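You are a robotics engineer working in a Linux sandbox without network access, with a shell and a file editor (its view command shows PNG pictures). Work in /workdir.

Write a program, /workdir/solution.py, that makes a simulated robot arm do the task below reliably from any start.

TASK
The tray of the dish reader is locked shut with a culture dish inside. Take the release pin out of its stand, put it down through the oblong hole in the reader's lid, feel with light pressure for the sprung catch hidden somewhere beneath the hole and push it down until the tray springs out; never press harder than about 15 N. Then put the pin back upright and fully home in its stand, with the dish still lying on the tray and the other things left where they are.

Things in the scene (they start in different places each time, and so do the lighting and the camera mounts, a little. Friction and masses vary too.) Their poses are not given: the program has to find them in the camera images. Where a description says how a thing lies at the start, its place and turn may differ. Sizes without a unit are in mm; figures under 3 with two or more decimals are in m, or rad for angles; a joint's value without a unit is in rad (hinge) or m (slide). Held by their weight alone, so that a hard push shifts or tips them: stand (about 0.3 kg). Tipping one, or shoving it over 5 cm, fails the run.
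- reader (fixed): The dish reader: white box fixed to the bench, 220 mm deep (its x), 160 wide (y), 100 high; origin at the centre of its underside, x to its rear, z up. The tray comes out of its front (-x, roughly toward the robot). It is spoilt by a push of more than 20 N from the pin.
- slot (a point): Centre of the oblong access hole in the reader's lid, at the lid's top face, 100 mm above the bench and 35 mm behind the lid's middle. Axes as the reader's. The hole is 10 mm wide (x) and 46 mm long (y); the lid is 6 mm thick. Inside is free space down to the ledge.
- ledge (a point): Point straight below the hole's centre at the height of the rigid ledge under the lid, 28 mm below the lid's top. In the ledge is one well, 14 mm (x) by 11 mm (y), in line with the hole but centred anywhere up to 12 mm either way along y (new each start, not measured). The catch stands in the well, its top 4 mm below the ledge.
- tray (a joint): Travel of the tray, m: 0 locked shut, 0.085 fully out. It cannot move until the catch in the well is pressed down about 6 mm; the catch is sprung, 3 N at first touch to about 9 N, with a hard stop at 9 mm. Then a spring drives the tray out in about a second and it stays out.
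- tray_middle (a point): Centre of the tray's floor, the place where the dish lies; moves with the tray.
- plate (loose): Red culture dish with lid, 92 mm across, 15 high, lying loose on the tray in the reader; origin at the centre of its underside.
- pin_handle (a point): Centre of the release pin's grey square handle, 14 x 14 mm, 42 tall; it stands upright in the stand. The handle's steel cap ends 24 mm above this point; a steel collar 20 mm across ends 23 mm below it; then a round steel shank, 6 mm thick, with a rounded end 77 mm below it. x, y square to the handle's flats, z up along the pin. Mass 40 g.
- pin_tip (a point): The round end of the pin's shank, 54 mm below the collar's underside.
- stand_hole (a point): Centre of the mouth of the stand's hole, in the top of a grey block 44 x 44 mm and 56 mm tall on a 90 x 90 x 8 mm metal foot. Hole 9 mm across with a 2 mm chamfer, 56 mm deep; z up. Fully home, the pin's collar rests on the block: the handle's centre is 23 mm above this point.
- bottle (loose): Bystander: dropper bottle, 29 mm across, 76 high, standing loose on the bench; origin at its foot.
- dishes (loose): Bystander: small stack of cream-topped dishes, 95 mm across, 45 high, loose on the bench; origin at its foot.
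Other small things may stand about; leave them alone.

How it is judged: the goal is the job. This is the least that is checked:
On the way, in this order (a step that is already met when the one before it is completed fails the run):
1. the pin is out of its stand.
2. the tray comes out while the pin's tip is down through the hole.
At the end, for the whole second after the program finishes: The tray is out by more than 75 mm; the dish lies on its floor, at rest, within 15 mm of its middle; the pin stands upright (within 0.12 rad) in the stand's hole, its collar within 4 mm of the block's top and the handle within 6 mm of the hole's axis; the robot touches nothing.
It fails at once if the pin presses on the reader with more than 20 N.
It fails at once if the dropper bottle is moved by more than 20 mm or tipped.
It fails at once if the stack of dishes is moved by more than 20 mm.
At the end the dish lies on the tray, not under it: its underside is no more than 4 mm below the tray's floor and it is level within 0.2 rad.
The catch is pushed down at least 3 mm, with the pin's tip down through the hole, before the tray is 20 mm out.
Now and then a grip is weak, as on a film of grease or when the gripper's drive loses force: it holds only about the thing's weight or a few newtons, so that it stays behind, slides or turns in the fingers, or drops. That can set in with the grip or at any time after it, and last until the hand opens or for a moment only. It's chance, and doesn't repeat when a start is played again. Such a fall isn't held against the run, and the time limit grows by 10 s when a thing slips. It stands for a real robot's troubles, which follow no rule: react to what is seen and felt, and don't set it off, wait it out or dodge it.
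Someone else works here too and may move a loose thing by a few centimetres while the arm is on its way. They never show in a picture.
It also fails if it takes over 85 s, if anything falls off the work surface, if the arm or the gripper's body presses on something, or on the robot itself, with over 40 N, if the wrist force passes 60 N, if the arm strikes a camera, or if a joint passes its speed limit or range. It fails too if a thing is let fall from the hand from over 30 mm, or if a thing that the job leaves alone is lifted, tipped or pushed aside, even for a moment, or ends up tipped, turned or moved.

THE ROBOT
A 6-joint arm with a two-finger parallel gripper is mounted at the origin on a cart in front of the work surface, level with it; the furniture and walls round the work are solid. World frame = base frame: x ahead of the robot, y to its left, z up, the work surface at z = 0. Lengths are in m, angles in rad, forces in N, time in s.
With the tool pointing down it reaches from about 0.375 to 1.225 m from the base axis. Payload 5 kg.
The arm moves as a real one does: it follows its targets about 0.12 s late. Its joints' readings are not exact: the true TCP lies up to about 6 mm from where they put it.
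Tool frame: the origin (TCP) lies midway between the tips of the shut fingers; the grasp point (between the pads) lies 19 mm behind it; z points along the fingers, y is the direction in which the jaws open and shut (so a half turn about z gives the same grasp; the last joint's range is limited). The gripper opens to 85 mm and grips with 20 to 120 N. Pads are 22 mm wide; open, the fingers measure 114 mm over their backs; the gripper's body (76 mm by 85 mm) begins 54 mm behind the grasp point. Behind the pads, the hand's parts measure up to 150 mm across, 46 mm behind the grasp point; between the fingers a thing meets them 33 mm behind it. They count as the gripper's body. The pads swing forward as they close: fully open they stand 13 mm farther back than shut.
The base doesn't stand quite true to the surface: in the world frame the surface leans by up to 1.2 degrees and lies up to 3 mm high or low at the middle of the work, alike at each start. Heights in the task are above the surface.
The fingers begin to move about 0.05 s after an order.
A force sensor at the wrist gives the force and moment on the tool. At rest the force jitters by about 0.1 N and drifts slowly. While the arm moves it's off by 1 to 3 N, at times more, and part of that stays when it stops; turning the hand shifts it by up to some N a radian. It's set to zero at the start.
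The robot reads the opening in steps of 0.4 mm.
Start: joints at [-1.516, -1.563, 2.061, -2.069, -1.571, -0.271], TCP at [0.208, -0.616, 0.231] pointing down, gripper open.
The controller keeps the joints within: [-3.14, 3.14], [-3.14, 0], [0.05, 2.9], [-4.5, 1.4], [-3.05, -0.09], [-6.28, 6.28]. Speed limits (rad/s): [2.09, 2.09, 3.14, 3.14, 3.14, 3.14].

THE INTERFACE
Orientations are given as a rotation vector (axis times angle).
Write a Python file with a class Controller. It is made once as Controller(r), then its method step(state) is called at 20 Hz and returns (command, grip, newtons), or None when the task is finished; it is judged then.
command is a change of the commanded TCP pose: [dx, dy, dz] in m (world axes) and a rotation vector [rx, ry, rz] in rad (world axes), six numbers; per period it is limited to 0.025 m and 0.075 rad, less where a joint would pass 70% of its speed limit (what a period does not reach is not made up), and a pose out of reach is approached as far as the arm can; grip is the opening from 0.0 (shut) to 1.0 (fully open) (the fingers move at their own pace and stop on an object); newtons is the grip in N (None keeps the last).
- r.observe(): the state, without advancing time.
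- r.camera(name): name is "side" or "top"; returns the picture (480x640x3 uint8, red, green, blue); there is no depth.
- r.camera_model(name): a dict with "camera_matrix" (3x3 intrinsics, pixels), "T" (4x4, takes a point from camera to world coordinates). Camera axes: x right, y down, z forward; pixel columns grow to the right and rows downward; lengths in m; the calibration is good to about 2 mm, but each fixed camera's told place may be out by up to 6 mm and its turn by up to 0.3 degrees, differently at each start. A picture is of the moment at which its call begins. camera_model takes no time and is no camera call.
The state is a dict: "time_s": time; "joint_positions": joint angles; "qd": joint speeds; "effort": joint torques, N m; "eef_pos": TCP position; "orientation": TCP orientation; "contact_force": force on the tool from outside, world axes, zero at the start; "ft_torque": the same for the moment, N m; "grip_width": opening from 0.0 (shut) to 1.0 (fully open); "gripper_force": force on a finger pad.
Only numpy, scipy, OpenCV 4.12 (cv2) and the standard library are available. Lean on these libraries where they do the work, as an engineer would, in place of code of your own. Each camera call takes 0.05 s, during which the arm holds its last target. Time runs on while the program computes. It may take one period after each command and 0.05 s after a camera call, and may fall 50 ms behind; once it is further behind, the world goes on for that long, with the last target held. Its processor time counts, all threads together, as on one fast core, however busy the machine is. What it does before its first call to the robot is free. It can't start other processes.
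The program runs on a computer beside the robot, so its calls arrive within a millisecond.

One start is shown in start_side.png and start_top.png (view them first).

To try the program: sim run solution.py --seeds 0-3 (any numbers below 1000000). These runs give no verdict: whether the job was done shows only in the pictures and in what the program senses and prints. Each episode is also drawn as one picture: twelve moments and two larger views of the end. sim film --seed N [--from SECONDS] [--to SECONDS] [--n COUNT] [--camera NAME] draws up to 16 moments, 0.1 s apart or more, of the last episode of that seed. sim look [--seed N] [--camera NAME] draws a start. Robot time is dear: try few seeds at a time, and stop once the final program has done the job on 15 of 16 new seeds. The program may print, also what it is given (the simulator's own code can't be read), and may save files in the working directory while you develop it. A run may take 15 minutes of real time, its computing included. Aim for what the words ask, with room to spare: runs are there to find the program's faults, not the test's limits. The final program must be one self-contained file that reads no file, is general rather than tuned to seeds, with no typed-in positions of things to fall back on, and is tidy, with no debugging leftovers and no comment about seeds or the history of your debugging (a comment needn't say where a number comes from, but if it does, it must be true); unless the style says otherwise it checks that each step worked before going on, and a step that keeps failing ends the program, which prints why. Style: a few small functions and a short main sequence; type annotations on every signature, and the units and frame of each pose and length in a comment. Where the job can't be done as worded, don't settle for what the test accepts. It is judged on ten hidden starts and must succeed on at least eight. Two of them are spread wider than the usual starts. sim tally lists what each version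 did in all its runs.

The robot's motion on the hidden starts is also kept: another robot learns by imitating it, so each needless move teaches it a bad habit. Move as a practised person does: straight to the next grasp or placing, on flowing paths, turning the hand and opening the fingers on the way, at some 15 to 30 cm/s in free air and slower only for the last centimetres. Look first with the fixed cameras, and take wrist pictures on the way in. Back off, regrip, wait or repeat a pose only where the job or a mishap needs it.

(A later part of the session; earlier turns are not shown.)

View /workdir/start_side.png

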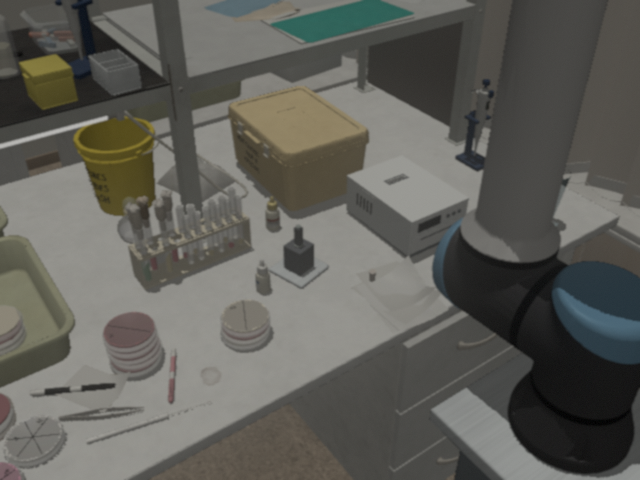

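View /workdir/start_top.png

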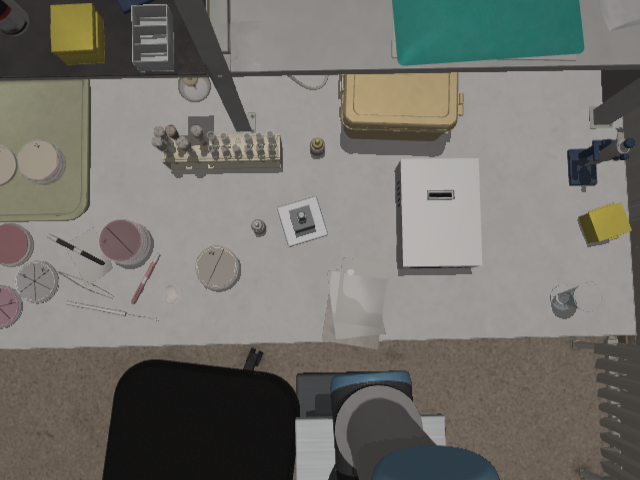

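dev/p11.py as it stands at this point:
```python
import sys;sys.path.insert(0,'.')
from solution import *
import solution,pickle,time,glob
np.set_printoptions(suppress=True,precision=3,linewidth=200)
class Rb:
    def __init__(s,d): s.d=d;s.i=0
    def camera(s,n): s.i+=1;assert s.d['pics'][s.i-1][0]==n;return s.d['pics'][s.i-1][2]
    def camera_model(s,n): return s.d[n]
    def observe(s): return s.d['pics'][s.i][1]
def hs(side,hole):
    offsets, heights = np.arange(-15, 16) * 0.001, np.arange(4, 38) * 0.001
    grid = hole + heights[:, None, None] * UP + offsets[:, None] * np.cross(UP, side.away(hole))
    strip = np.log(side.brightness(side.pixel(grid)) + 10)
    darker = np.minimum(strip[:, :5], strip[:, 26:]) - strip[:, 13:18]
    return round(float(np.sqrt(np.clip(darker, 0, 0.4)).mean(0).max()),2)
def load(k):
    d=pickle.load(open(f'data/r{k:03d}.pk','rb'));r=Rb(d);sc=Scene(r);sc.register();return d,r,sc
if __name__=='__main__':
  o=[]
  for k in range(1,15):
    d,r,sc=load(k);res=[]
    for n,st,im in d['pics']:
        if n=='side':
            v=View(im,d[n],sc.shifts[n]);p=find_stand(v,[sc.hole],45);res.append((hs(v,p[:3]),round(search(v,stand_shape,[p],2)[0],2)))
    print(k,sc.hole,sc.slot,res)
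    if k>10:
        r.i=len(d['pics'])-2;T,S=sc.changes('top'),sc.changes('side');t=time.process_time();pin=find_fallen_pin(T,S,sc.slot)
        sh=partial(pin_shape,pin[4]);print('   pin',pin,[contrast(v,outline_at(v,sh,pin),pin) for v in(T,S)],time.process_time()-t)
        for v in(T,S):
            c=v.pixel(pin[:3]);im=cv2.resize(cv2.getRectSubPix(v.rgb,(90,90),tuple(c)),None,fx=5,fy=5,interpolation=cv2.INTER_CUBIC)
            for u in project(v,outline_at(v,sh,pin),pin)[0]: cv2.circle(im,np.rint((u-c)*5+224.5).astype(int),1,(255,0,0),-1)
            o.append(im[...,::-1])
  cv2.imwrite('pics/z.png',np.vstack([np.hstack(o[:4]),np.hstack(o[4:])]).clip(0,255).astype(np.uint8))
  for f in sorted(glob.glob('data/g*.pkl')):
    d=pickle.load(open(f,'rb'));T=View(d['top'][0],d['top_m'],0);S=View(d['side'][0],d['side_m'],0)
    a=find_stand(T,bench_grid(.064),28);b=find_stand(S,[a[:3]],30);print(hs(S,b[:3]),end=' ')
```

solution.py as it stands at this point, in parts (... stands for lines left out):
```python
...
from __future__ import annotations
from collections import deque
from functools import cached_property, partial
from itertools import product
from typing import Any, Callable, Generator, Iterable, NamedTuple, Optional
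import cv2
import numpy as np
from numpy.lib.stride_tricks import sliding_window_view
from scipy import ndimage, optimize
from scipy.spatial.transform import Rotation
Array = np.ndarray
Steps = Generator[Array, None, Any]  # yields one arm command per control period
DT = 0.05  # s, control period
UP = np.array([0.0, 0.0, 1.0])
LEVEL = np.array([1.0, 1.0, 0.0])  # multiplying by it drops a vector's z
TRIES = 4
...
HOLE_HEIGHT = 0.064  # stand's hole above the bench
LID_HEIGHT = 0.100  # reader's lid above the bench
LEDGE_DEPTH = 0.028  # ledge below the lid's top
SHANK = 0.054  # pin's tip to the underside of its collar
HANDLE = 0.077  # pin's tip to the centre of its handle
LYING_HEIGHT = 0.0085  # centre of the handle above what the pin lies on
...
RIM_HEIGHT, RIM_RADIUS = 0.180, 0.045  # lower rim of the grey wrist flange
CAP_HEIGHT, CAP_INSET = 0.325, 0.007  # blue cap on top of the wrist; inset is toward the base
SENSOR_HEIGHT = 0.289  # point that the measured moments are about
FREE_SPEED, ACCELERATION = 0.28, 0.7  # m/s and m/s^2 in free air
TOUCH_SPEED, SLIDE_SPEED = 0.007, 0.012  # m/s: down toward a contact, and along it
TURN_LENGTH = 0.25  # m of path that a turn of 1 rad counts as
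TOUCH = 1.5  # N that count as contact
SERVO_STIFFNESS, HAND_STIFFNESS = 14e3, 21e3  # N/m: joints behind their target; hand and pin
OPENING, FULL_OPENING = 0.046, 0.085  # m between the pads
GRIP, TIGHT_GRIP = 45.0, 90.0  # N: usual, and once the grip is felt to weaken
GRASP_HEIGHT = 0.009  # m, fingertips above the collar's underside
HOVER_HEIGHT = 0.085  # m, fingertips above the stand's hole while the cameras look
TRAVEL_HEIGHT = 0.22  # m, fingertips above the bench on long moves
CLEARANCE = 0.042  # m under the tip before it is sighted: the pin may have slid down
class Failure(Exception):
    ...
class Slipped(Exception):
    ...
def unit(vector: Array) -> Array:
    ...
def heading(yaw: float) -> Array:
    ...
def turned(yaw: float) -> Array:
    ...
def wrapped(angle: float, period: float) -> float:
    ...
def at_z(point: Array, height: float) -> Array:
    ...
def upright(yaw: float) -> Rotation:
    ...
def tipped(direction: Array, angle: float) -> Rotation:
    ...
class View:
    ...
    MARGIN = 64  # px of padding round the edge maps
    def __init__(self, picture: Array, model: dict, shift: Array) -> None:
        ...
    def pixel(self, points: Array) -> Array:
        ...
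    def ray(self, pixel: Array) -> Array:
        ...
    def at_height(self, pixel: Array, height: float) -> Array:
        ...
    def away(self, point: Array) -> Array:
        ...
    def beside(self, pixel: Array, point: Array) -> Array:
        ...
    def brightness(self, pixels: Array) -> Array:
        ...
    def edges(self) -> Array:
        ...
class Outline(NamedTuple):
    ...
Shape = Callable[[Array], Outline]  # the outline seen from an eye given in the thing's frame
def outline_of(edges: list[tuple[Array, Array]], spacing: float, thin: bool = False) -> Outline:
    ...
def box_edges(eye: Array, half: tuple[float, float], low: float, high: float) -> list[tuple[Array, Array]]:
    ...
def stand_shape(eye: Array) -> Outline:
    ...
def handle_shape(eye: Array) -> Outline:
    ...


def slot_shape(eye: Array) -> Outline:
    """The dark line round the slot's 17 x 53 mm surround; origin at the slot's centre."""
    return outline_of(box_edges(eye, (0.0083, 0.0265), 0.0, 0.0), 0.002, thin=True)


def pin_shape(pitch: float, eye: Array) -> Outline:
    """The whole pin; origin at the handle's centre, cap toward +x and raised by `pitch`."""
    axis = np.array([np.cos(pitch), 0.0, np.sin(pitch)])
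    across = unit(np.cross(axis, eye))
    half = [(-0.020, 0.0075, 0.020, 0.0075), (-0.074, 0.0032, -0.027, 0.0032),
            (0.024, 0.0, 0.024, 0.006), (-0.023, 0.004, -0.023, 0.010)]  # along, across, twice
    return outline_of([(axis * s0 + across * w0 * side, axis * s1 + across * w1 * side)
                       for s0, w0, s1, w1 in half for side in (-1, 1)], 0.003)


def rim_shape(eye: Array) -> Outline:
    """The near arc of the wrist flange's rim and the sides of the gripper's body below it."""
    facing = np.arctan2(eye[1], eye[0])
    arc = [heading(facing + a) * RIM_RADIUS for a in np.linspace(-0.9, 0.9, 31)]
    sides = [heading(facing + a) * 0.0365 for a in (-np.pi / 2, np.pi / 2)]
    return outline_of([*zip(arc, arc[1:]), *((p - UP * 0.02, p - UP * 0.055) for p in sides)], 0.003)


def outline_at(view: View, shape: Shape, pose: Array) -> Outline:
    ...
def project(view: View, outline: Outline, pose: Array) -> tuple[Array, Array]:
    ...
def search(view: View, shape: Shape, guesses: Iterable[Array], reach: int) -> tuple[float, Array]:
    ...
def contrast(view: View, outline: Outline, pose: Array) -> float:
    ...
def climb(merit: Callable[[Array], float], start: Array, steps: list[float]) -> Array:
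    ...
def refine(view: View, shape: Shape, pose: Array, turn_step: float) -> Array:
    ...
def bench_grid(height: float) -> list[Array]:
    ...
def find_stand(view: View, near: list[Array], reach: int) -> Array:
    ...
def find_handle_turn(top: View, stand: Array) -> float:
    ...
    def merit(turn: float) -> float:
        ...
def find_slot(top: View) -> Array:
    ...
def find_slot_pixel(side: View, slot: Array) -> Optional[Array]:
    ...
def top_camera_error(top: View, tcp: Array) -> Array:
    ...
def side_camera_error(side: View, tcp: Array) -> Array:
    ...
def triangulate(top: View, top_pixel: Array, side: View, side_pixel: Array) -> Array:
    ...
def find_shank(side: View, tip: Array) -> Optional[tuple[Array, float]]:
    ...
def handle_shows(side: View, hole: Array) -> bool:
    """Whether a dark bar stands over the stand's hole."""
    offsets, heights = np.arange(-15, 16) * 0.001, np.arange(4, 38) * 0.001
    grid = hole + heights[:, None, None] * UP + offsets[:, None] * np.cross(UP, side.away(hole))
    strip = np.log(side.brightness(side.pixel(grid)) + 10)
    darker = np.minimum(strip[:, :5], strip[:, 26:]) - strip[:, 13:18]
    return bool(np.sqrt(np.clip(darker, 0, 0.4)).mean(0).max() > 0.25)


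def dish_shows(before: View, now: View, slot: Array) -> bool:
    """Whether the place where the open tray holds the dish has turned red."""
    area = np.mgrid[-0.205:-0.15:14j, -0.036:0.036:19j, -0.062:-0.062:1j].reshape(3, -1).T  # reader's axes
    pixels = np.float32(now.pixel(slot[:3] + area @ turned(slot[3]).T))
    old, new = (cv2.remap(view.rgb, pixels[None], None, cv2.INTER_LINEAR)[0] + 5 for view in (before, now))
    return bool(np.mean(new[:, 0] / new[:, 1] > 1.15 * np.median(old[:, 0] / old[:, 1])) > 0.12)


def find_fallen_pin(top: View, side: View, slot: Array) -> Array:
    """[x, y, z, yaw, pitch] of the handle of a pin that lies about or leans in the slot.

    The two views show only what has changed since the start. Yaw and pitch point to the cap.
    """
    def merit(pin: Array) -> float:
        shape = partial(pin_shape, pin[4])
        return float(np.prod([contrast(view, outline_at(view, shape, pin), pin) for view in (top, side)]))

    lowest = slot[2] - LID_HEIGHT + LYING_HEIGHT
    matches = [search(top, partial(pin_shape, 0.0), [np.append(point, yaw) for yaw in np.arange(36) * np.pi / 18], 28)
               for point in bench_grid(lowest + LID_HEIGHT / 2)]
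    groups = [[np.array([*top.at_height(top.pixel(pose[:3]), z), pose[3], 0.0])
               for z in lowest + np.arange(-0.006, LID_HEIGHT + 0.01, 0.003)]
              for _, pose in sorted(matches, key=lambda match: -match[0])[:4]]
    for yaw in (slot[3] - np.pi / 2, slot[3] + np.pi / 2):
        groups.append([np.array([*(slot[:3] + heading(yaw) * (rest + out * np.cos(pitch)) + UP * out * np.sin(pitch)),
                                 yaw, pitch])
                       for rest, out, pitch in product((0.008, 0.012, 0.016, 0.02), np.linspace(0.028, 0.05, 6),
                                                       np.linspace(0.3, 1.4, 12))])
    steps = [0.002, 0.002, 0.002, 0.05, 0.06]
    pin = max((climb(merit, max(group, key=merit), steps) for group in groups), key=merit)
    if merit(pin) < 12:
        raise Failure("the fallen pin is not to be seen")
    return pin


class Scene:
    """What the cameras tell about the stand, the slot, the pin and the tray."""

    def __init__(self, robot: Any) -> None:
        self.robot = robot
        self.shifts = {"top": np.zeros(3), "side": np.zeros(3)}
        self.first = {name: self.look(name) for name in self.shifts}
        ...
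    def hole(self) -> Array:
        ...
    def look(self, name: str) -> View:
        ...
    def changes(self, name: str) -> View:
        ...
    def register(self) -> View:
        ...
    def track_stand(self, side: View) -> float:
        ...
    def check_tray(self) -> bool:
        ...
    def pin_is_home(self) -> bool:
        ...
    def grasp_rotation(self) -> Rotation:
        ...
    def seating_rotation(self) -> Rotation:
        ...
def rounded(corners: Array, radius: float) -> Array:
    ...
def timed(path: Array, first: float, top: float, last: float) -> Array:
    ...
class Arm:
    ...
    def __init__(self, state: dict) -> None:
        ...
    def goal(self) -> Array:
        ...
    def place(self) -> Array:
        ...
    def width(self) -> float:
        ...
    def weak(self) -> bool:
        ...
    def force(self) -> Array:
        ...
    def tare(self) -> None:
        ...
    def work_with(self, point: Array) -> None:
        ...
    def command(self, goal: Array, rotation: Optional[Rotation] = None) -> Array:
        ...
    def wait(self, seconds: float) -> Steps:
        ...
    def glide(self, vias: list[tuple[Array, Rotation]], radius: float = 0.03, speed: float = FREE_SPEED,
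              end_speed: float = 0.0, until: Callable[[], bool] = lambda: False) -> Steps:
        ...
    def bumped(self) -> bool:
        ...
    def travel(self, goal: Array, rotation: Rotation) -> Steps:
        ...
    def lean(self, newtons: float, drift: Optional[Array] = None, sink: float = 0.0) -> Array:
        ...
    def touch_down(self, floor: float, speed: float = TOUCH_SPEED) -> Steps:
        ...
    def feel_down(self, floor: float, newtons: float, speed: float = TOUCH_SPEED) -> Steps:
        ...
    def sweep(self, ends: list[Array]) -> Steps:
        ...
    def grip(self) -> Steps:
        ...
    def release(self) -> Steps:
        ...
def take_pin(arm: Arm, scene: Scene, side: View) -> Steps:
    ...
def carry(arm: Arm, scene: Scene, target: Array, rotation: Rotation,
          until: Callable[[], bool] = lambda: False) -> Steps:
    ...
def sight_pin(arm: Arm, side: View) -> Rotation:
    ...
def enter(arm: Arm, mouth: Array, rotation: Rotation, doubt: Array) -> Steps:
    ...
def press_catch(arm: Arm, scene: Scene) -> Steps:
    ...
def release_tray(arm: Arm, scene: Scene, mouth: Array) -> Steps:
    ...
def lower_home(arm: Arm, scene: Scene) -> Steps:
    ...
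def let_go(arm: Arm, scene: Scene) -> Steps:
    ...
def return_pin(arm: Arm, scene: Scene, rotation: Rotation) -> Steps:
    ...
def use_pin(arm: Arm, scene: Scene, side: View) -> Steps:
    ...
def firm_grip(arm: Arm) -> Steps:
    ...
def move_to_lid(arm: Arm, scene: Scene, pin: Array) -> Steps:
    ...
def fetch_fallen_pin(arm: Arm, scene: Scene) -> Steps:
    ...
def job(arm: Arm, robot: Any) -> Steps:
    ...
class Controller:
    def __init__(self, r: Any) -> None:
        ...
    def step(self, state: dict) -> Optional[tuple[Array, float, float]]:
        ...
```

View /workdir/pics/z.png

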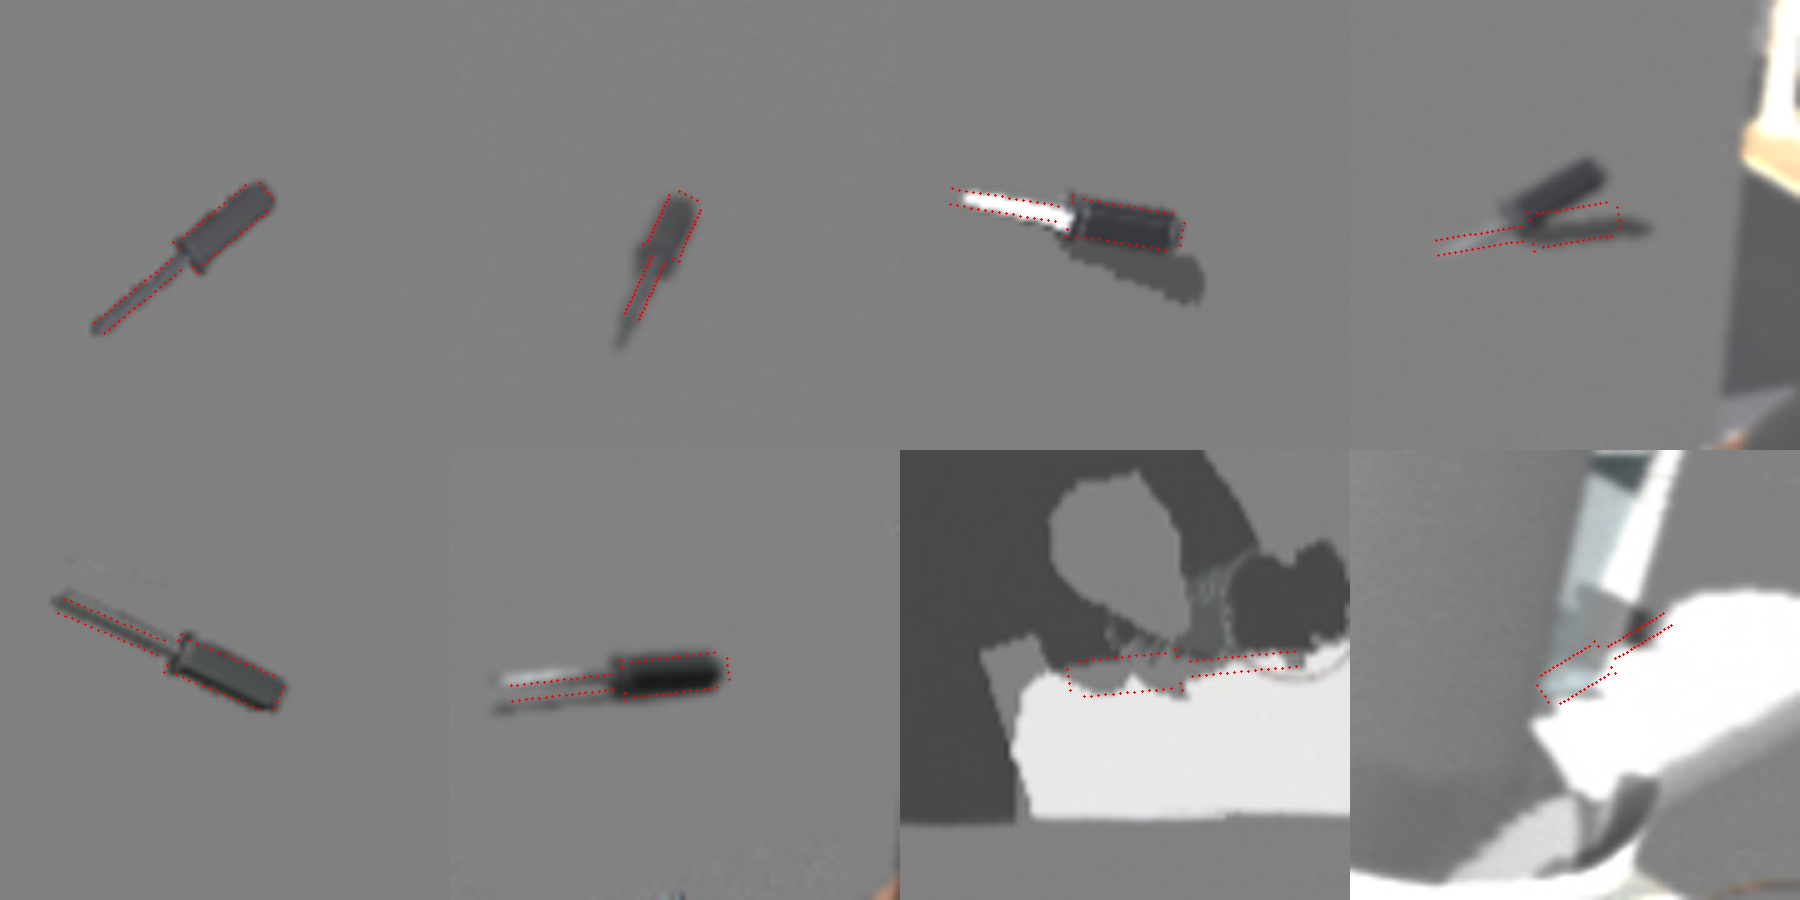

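```bash
cd /workdir; python3 - <<'E'
s=open('solution.py').read()
a=s.index("def find_fallen_pin");b=s.index("class Scene")
s=s[:a]+'''def pin_likeness(view: View, pin: Array) -> float:
    """How much the picture shows a dark handle and a thin shank at [x, y, z, yaw, pitch]."""
    axis = heading(pin[3]) * np.cos(pin[4]) + UP * np.sin(pin[4])
    across = unit(np.cross(axis, view.eye - pin[:3]))
    along = np.concatenate([np.linspace(-0.018, 0.018, 10), np.linspace(-0.070, -0.032, 10), [0.031]])
    offsets = np.array([-0.0125, -0.0045, 0.0, 0.0045, 0.0125])
    grey = np.sqrt(view.brightness(view.pixel(pin[:3] + along[:, None, None] * axis + offsets[:, None] * across)))
    handle, shank, beyond = grey[:10], grey[10:20], grey[20]
    bar = np.sqrt(np.clip(handle[:, [0, 4]] - handle[:, 1:4].max(1, keepdims=True), 0, None)).mean(0).min()
    line = np.sqrt(np.abs(shank[:, [0, 1, 3, 4]].mean(1) - shank[:, 2])).mean()
    end = np.sqrt(max(beyond[2] - handle[-1, 2], 0))
    return float(bar + 0.4 * line + 0.2 * end)


def find_fallen_pin(top: View, side: View, slot: Array) -> Array:
    """[x, y, z, yaw, pitch] of the handle of a pin that lies about or leans in the slot.

    The two views show only what has changed since the start. Yaw and pitch point to the cap.
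    """
    def merit(pin: Array) -> float:
        return pin_likeness(top, pin) * pin_likeness(side, pin)

    heights = slot[2] + LYING_HEIGHT + np.arange(-LID_HEIGHT - 0.004, 0.006, 0.003)
    matches = [search(top, lying_pin_shape, [np.append(point, k * np.pi / 18) for k in range(36)], 28)[1]
               for point in bench_grid(heights.mean())]
    groups = [[np.array([*top.at_height(top.pixel(pose[:3]), z), pose[3], 0.0]) for z in heights]
              for pose in matches]
    for yaw in (slot[3] - np.pi / 2, slot[3] + np.pi / 2):
        leans = product(np.linspace(0.004, 0.02, 5), np.linspace(0.028, 0.052, 7), np.linspace(0.3, 1.4, 12))
        groups.append([np.array([*(slot[:3] + heading(yaw) * (start + out * np.cos(pitch))
                                   + UP * out * np.sin(pitch)), yaw, pitch]) for start, out, pitch in leans])
    guesses = sorted((max(group, key=merit) for group in groups), key=merit)[-4:]
    pin = max((climb(merit, guess, [0.002, 0.002, 0.002, 0.05, 0.06]) for guess in guesses), key=merit)
    if merit(pin) < 1.2:
        raise Failure("the fallen pin is not to be seen")
    return pin


'''+s[b:]
a=s.index("def pin_shape");b=s.index("def rim_shape")
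s=s[:a]+'''def lying_pin_shape(eye: Array) -> Outline:
    """The lying pin from above; origin at the handle's centre, cap toward +x."""
    half = np.array([[(-0.020, 0.0075, 0), (0.020, 0.0075, 0)], [(-0.074, 0.0032, 0), (-0.027, 0.0032, 0)],
                     [(0.024, 0.0, 0), (0.024, 0.006, 0)], [(-0.023, 0.004, 0), (-0.023, 0.010, 0)]])
    return outline_of([*half, *(half * [1, -1, 1])], 0.003)


'''+s[b:]
s=s.replace("np.arange(4, 38) * 0.001","np.arange(18, 40) * 0.001")
open('solution.py','w').write(s)
s=open('dev/p11.py').read()
s=s.replace("np.arange(4, 38)","np.arange(18, 40)")
s=s.replace("sh=partial(pin_shape,pin[4]);print('   pin',pin,[contrast(v,outline_at(v,sh,pin),pin) for v in(T,S)]","print('   pin',pin,[pin_likeness(v,pin) for v in(T,S)]")
s=s.replace("project(v,outline_at(v,sh,pin),pin)[0]","v.pixel(pin[:3]+np.array([-.077,-.05,-.023,0,.024])[:,None]*(heading(pin[3])*np.cos(pin[4])+UP*np.sin(pin[4])))").replace(",1,(255,0,0)",",3,(255,0,0)")
open('dev/p11.py','w').write(s)
E
python3 dev/p11.py
```

View /workdir/pics/z.png

```text
1 [0.547 0.238 0.057] [ 0.622 -0.201  0.093 -0.288] [(0.63, 0.84), (0.63, 0.82), (0.63, 0.77), (0.24, 0.87), (0.25, 0.87), (0.26, 0.86), (0.63, 0.81)]
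2 [0.456 0.285 0.06 ] [ 0.612 -0.085  0.096  0.264] [(0.63, 0.82), (0.63, 0.78), (0.63, 0.72), (0.16, 0.86), (0.17, 0.87), (0.16, 0.8), (0.63, 0.74)]
3 [0.579 0.21  0.06 ] [ 0.603 -0.192  0.094 -0.241] [(0.6, 0.82), (0.6, 0.82), (0.47, 0.75), (0.02, 0.84), (0.02, 0.84), (0.02, 0.83), (0.63, 0.81)]
4 [0.487 0.115 0.062] [ 0.59  -0.194  0.099  0.036] [(0.63, 0.81), (0.63, 0.67), (0.63, 0.67), (0.15, 0.85), (0.15, 0.86), (0.2, 0.71), (0.63, 0.68)]
5 [0.44  0.136 0.06 ] [ 0.639 -0.163  0.094 -0.26 ] [(0.63, 0.76), (0.63, 0.68), (0.17, 0.65), (0.23, 0.82), (0.23, 0.81), (0.24, 0.71), (0.63, 0.68)]
6 [0.606 0.061 0.061] [ 0.631 -0.116  0.097 -0.141] [(0.63, 0.8), (0.63, 0.82), (0.63, 0.79), (0.03, 0.82), (0.0, 0.81), (0.09, 0.84), (0.63, 0.83)]
7 [0.429 0.117 0.06 ] [ 0.618 -0.185  0.096 -0.086] [(0.63, 0.79), (0.63, 0.79), (0.63, 0.76), (0.01, 0.84), (0.01, 0.84), (0.04, 0.81), (0.63, 0.77)]
8 [0.503 0.138 0.057] [ 0.624 -0.108  0.094 -0.164] [(0.63, 0.79), (0.63, 0.76), (0.63, 0.73), (0.06, 0.84), (0.06, 0.84), (0.12, 0.79), (0.63, 0.75)]
9 [0.498 0.118 0.061] [ 0.603 -0.083  0.097  0.195] [(0.63, 0.78), (0.63, 0.76), (0.63, 0.73), (0.05, 0.8), (0.05, 0.82), (0.09, 0.79), (0.63, 0.76)]
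10 [0.569 0.06  0.057] [ 0.636 -0.18   0.094  0.141] [(0.63, 0.82), (0.63, 0.81), (0.28, 0.77), (0.01, 0.85), (0.01, 0.85), (0.02, 0.83), (0.63, 0.84)]
11 [0.474 0.237 0.057] [ 0.641 -0.205  0.094 -0.217] [(0.63, 0.78), (0.63, 0.63), (0.63, 0.6), (0.25, 0.81)]
   pin [ 0.583 -0.011  0.006  5.367 -0.001] [2.2142367362976074, 2.2099056243896484] 1.055945941
12 [0.57  0.056 0.062] [ 0.59  -0.163  0.098 -0.276] [(0.61, 0.67), (0.61, 0.67), (0.28, 0.61), (0.09, 0.76), (0.09, 0.76)]
   pin [ 0.577 -0.201  0.116 -1.862  0.67 ] [1.8885657787322998, 1.4499139785766602] 1.034317917
13 [0.544 0.171 0.058] [ 0.598 -0.1    0.097 -0.201] [(0.62, 0.82), (0.63, 0.79), (0.63, 0.79), (0.0, 0.84), (0.0, 0.85)]
   pin [ 0.553 -0.145  0.108  4.367 -0.149] [2.391417980194092, 2.8313238620758057] 1.069706072999999
14 [0.539 0.299 0.059] [ 0.636 -0.17   0.095  0.226] [(0.63, 0.87), (0.63, 0.66), (0.63, 0.63), (0.24, 0.9)]
   pin [ 0.578  0.057 -0.011  2.724  0.282] [2.2679641246795654, 2.463430404663086] 1.1283500970000002
0.63 0.63 0.6 0.63 0.63 0.63 0.63 0.63 0.63 0.63 0.63 0.61 0.62 0.62 0.63 0.63 0.63 0.63 0.63 0.63
```

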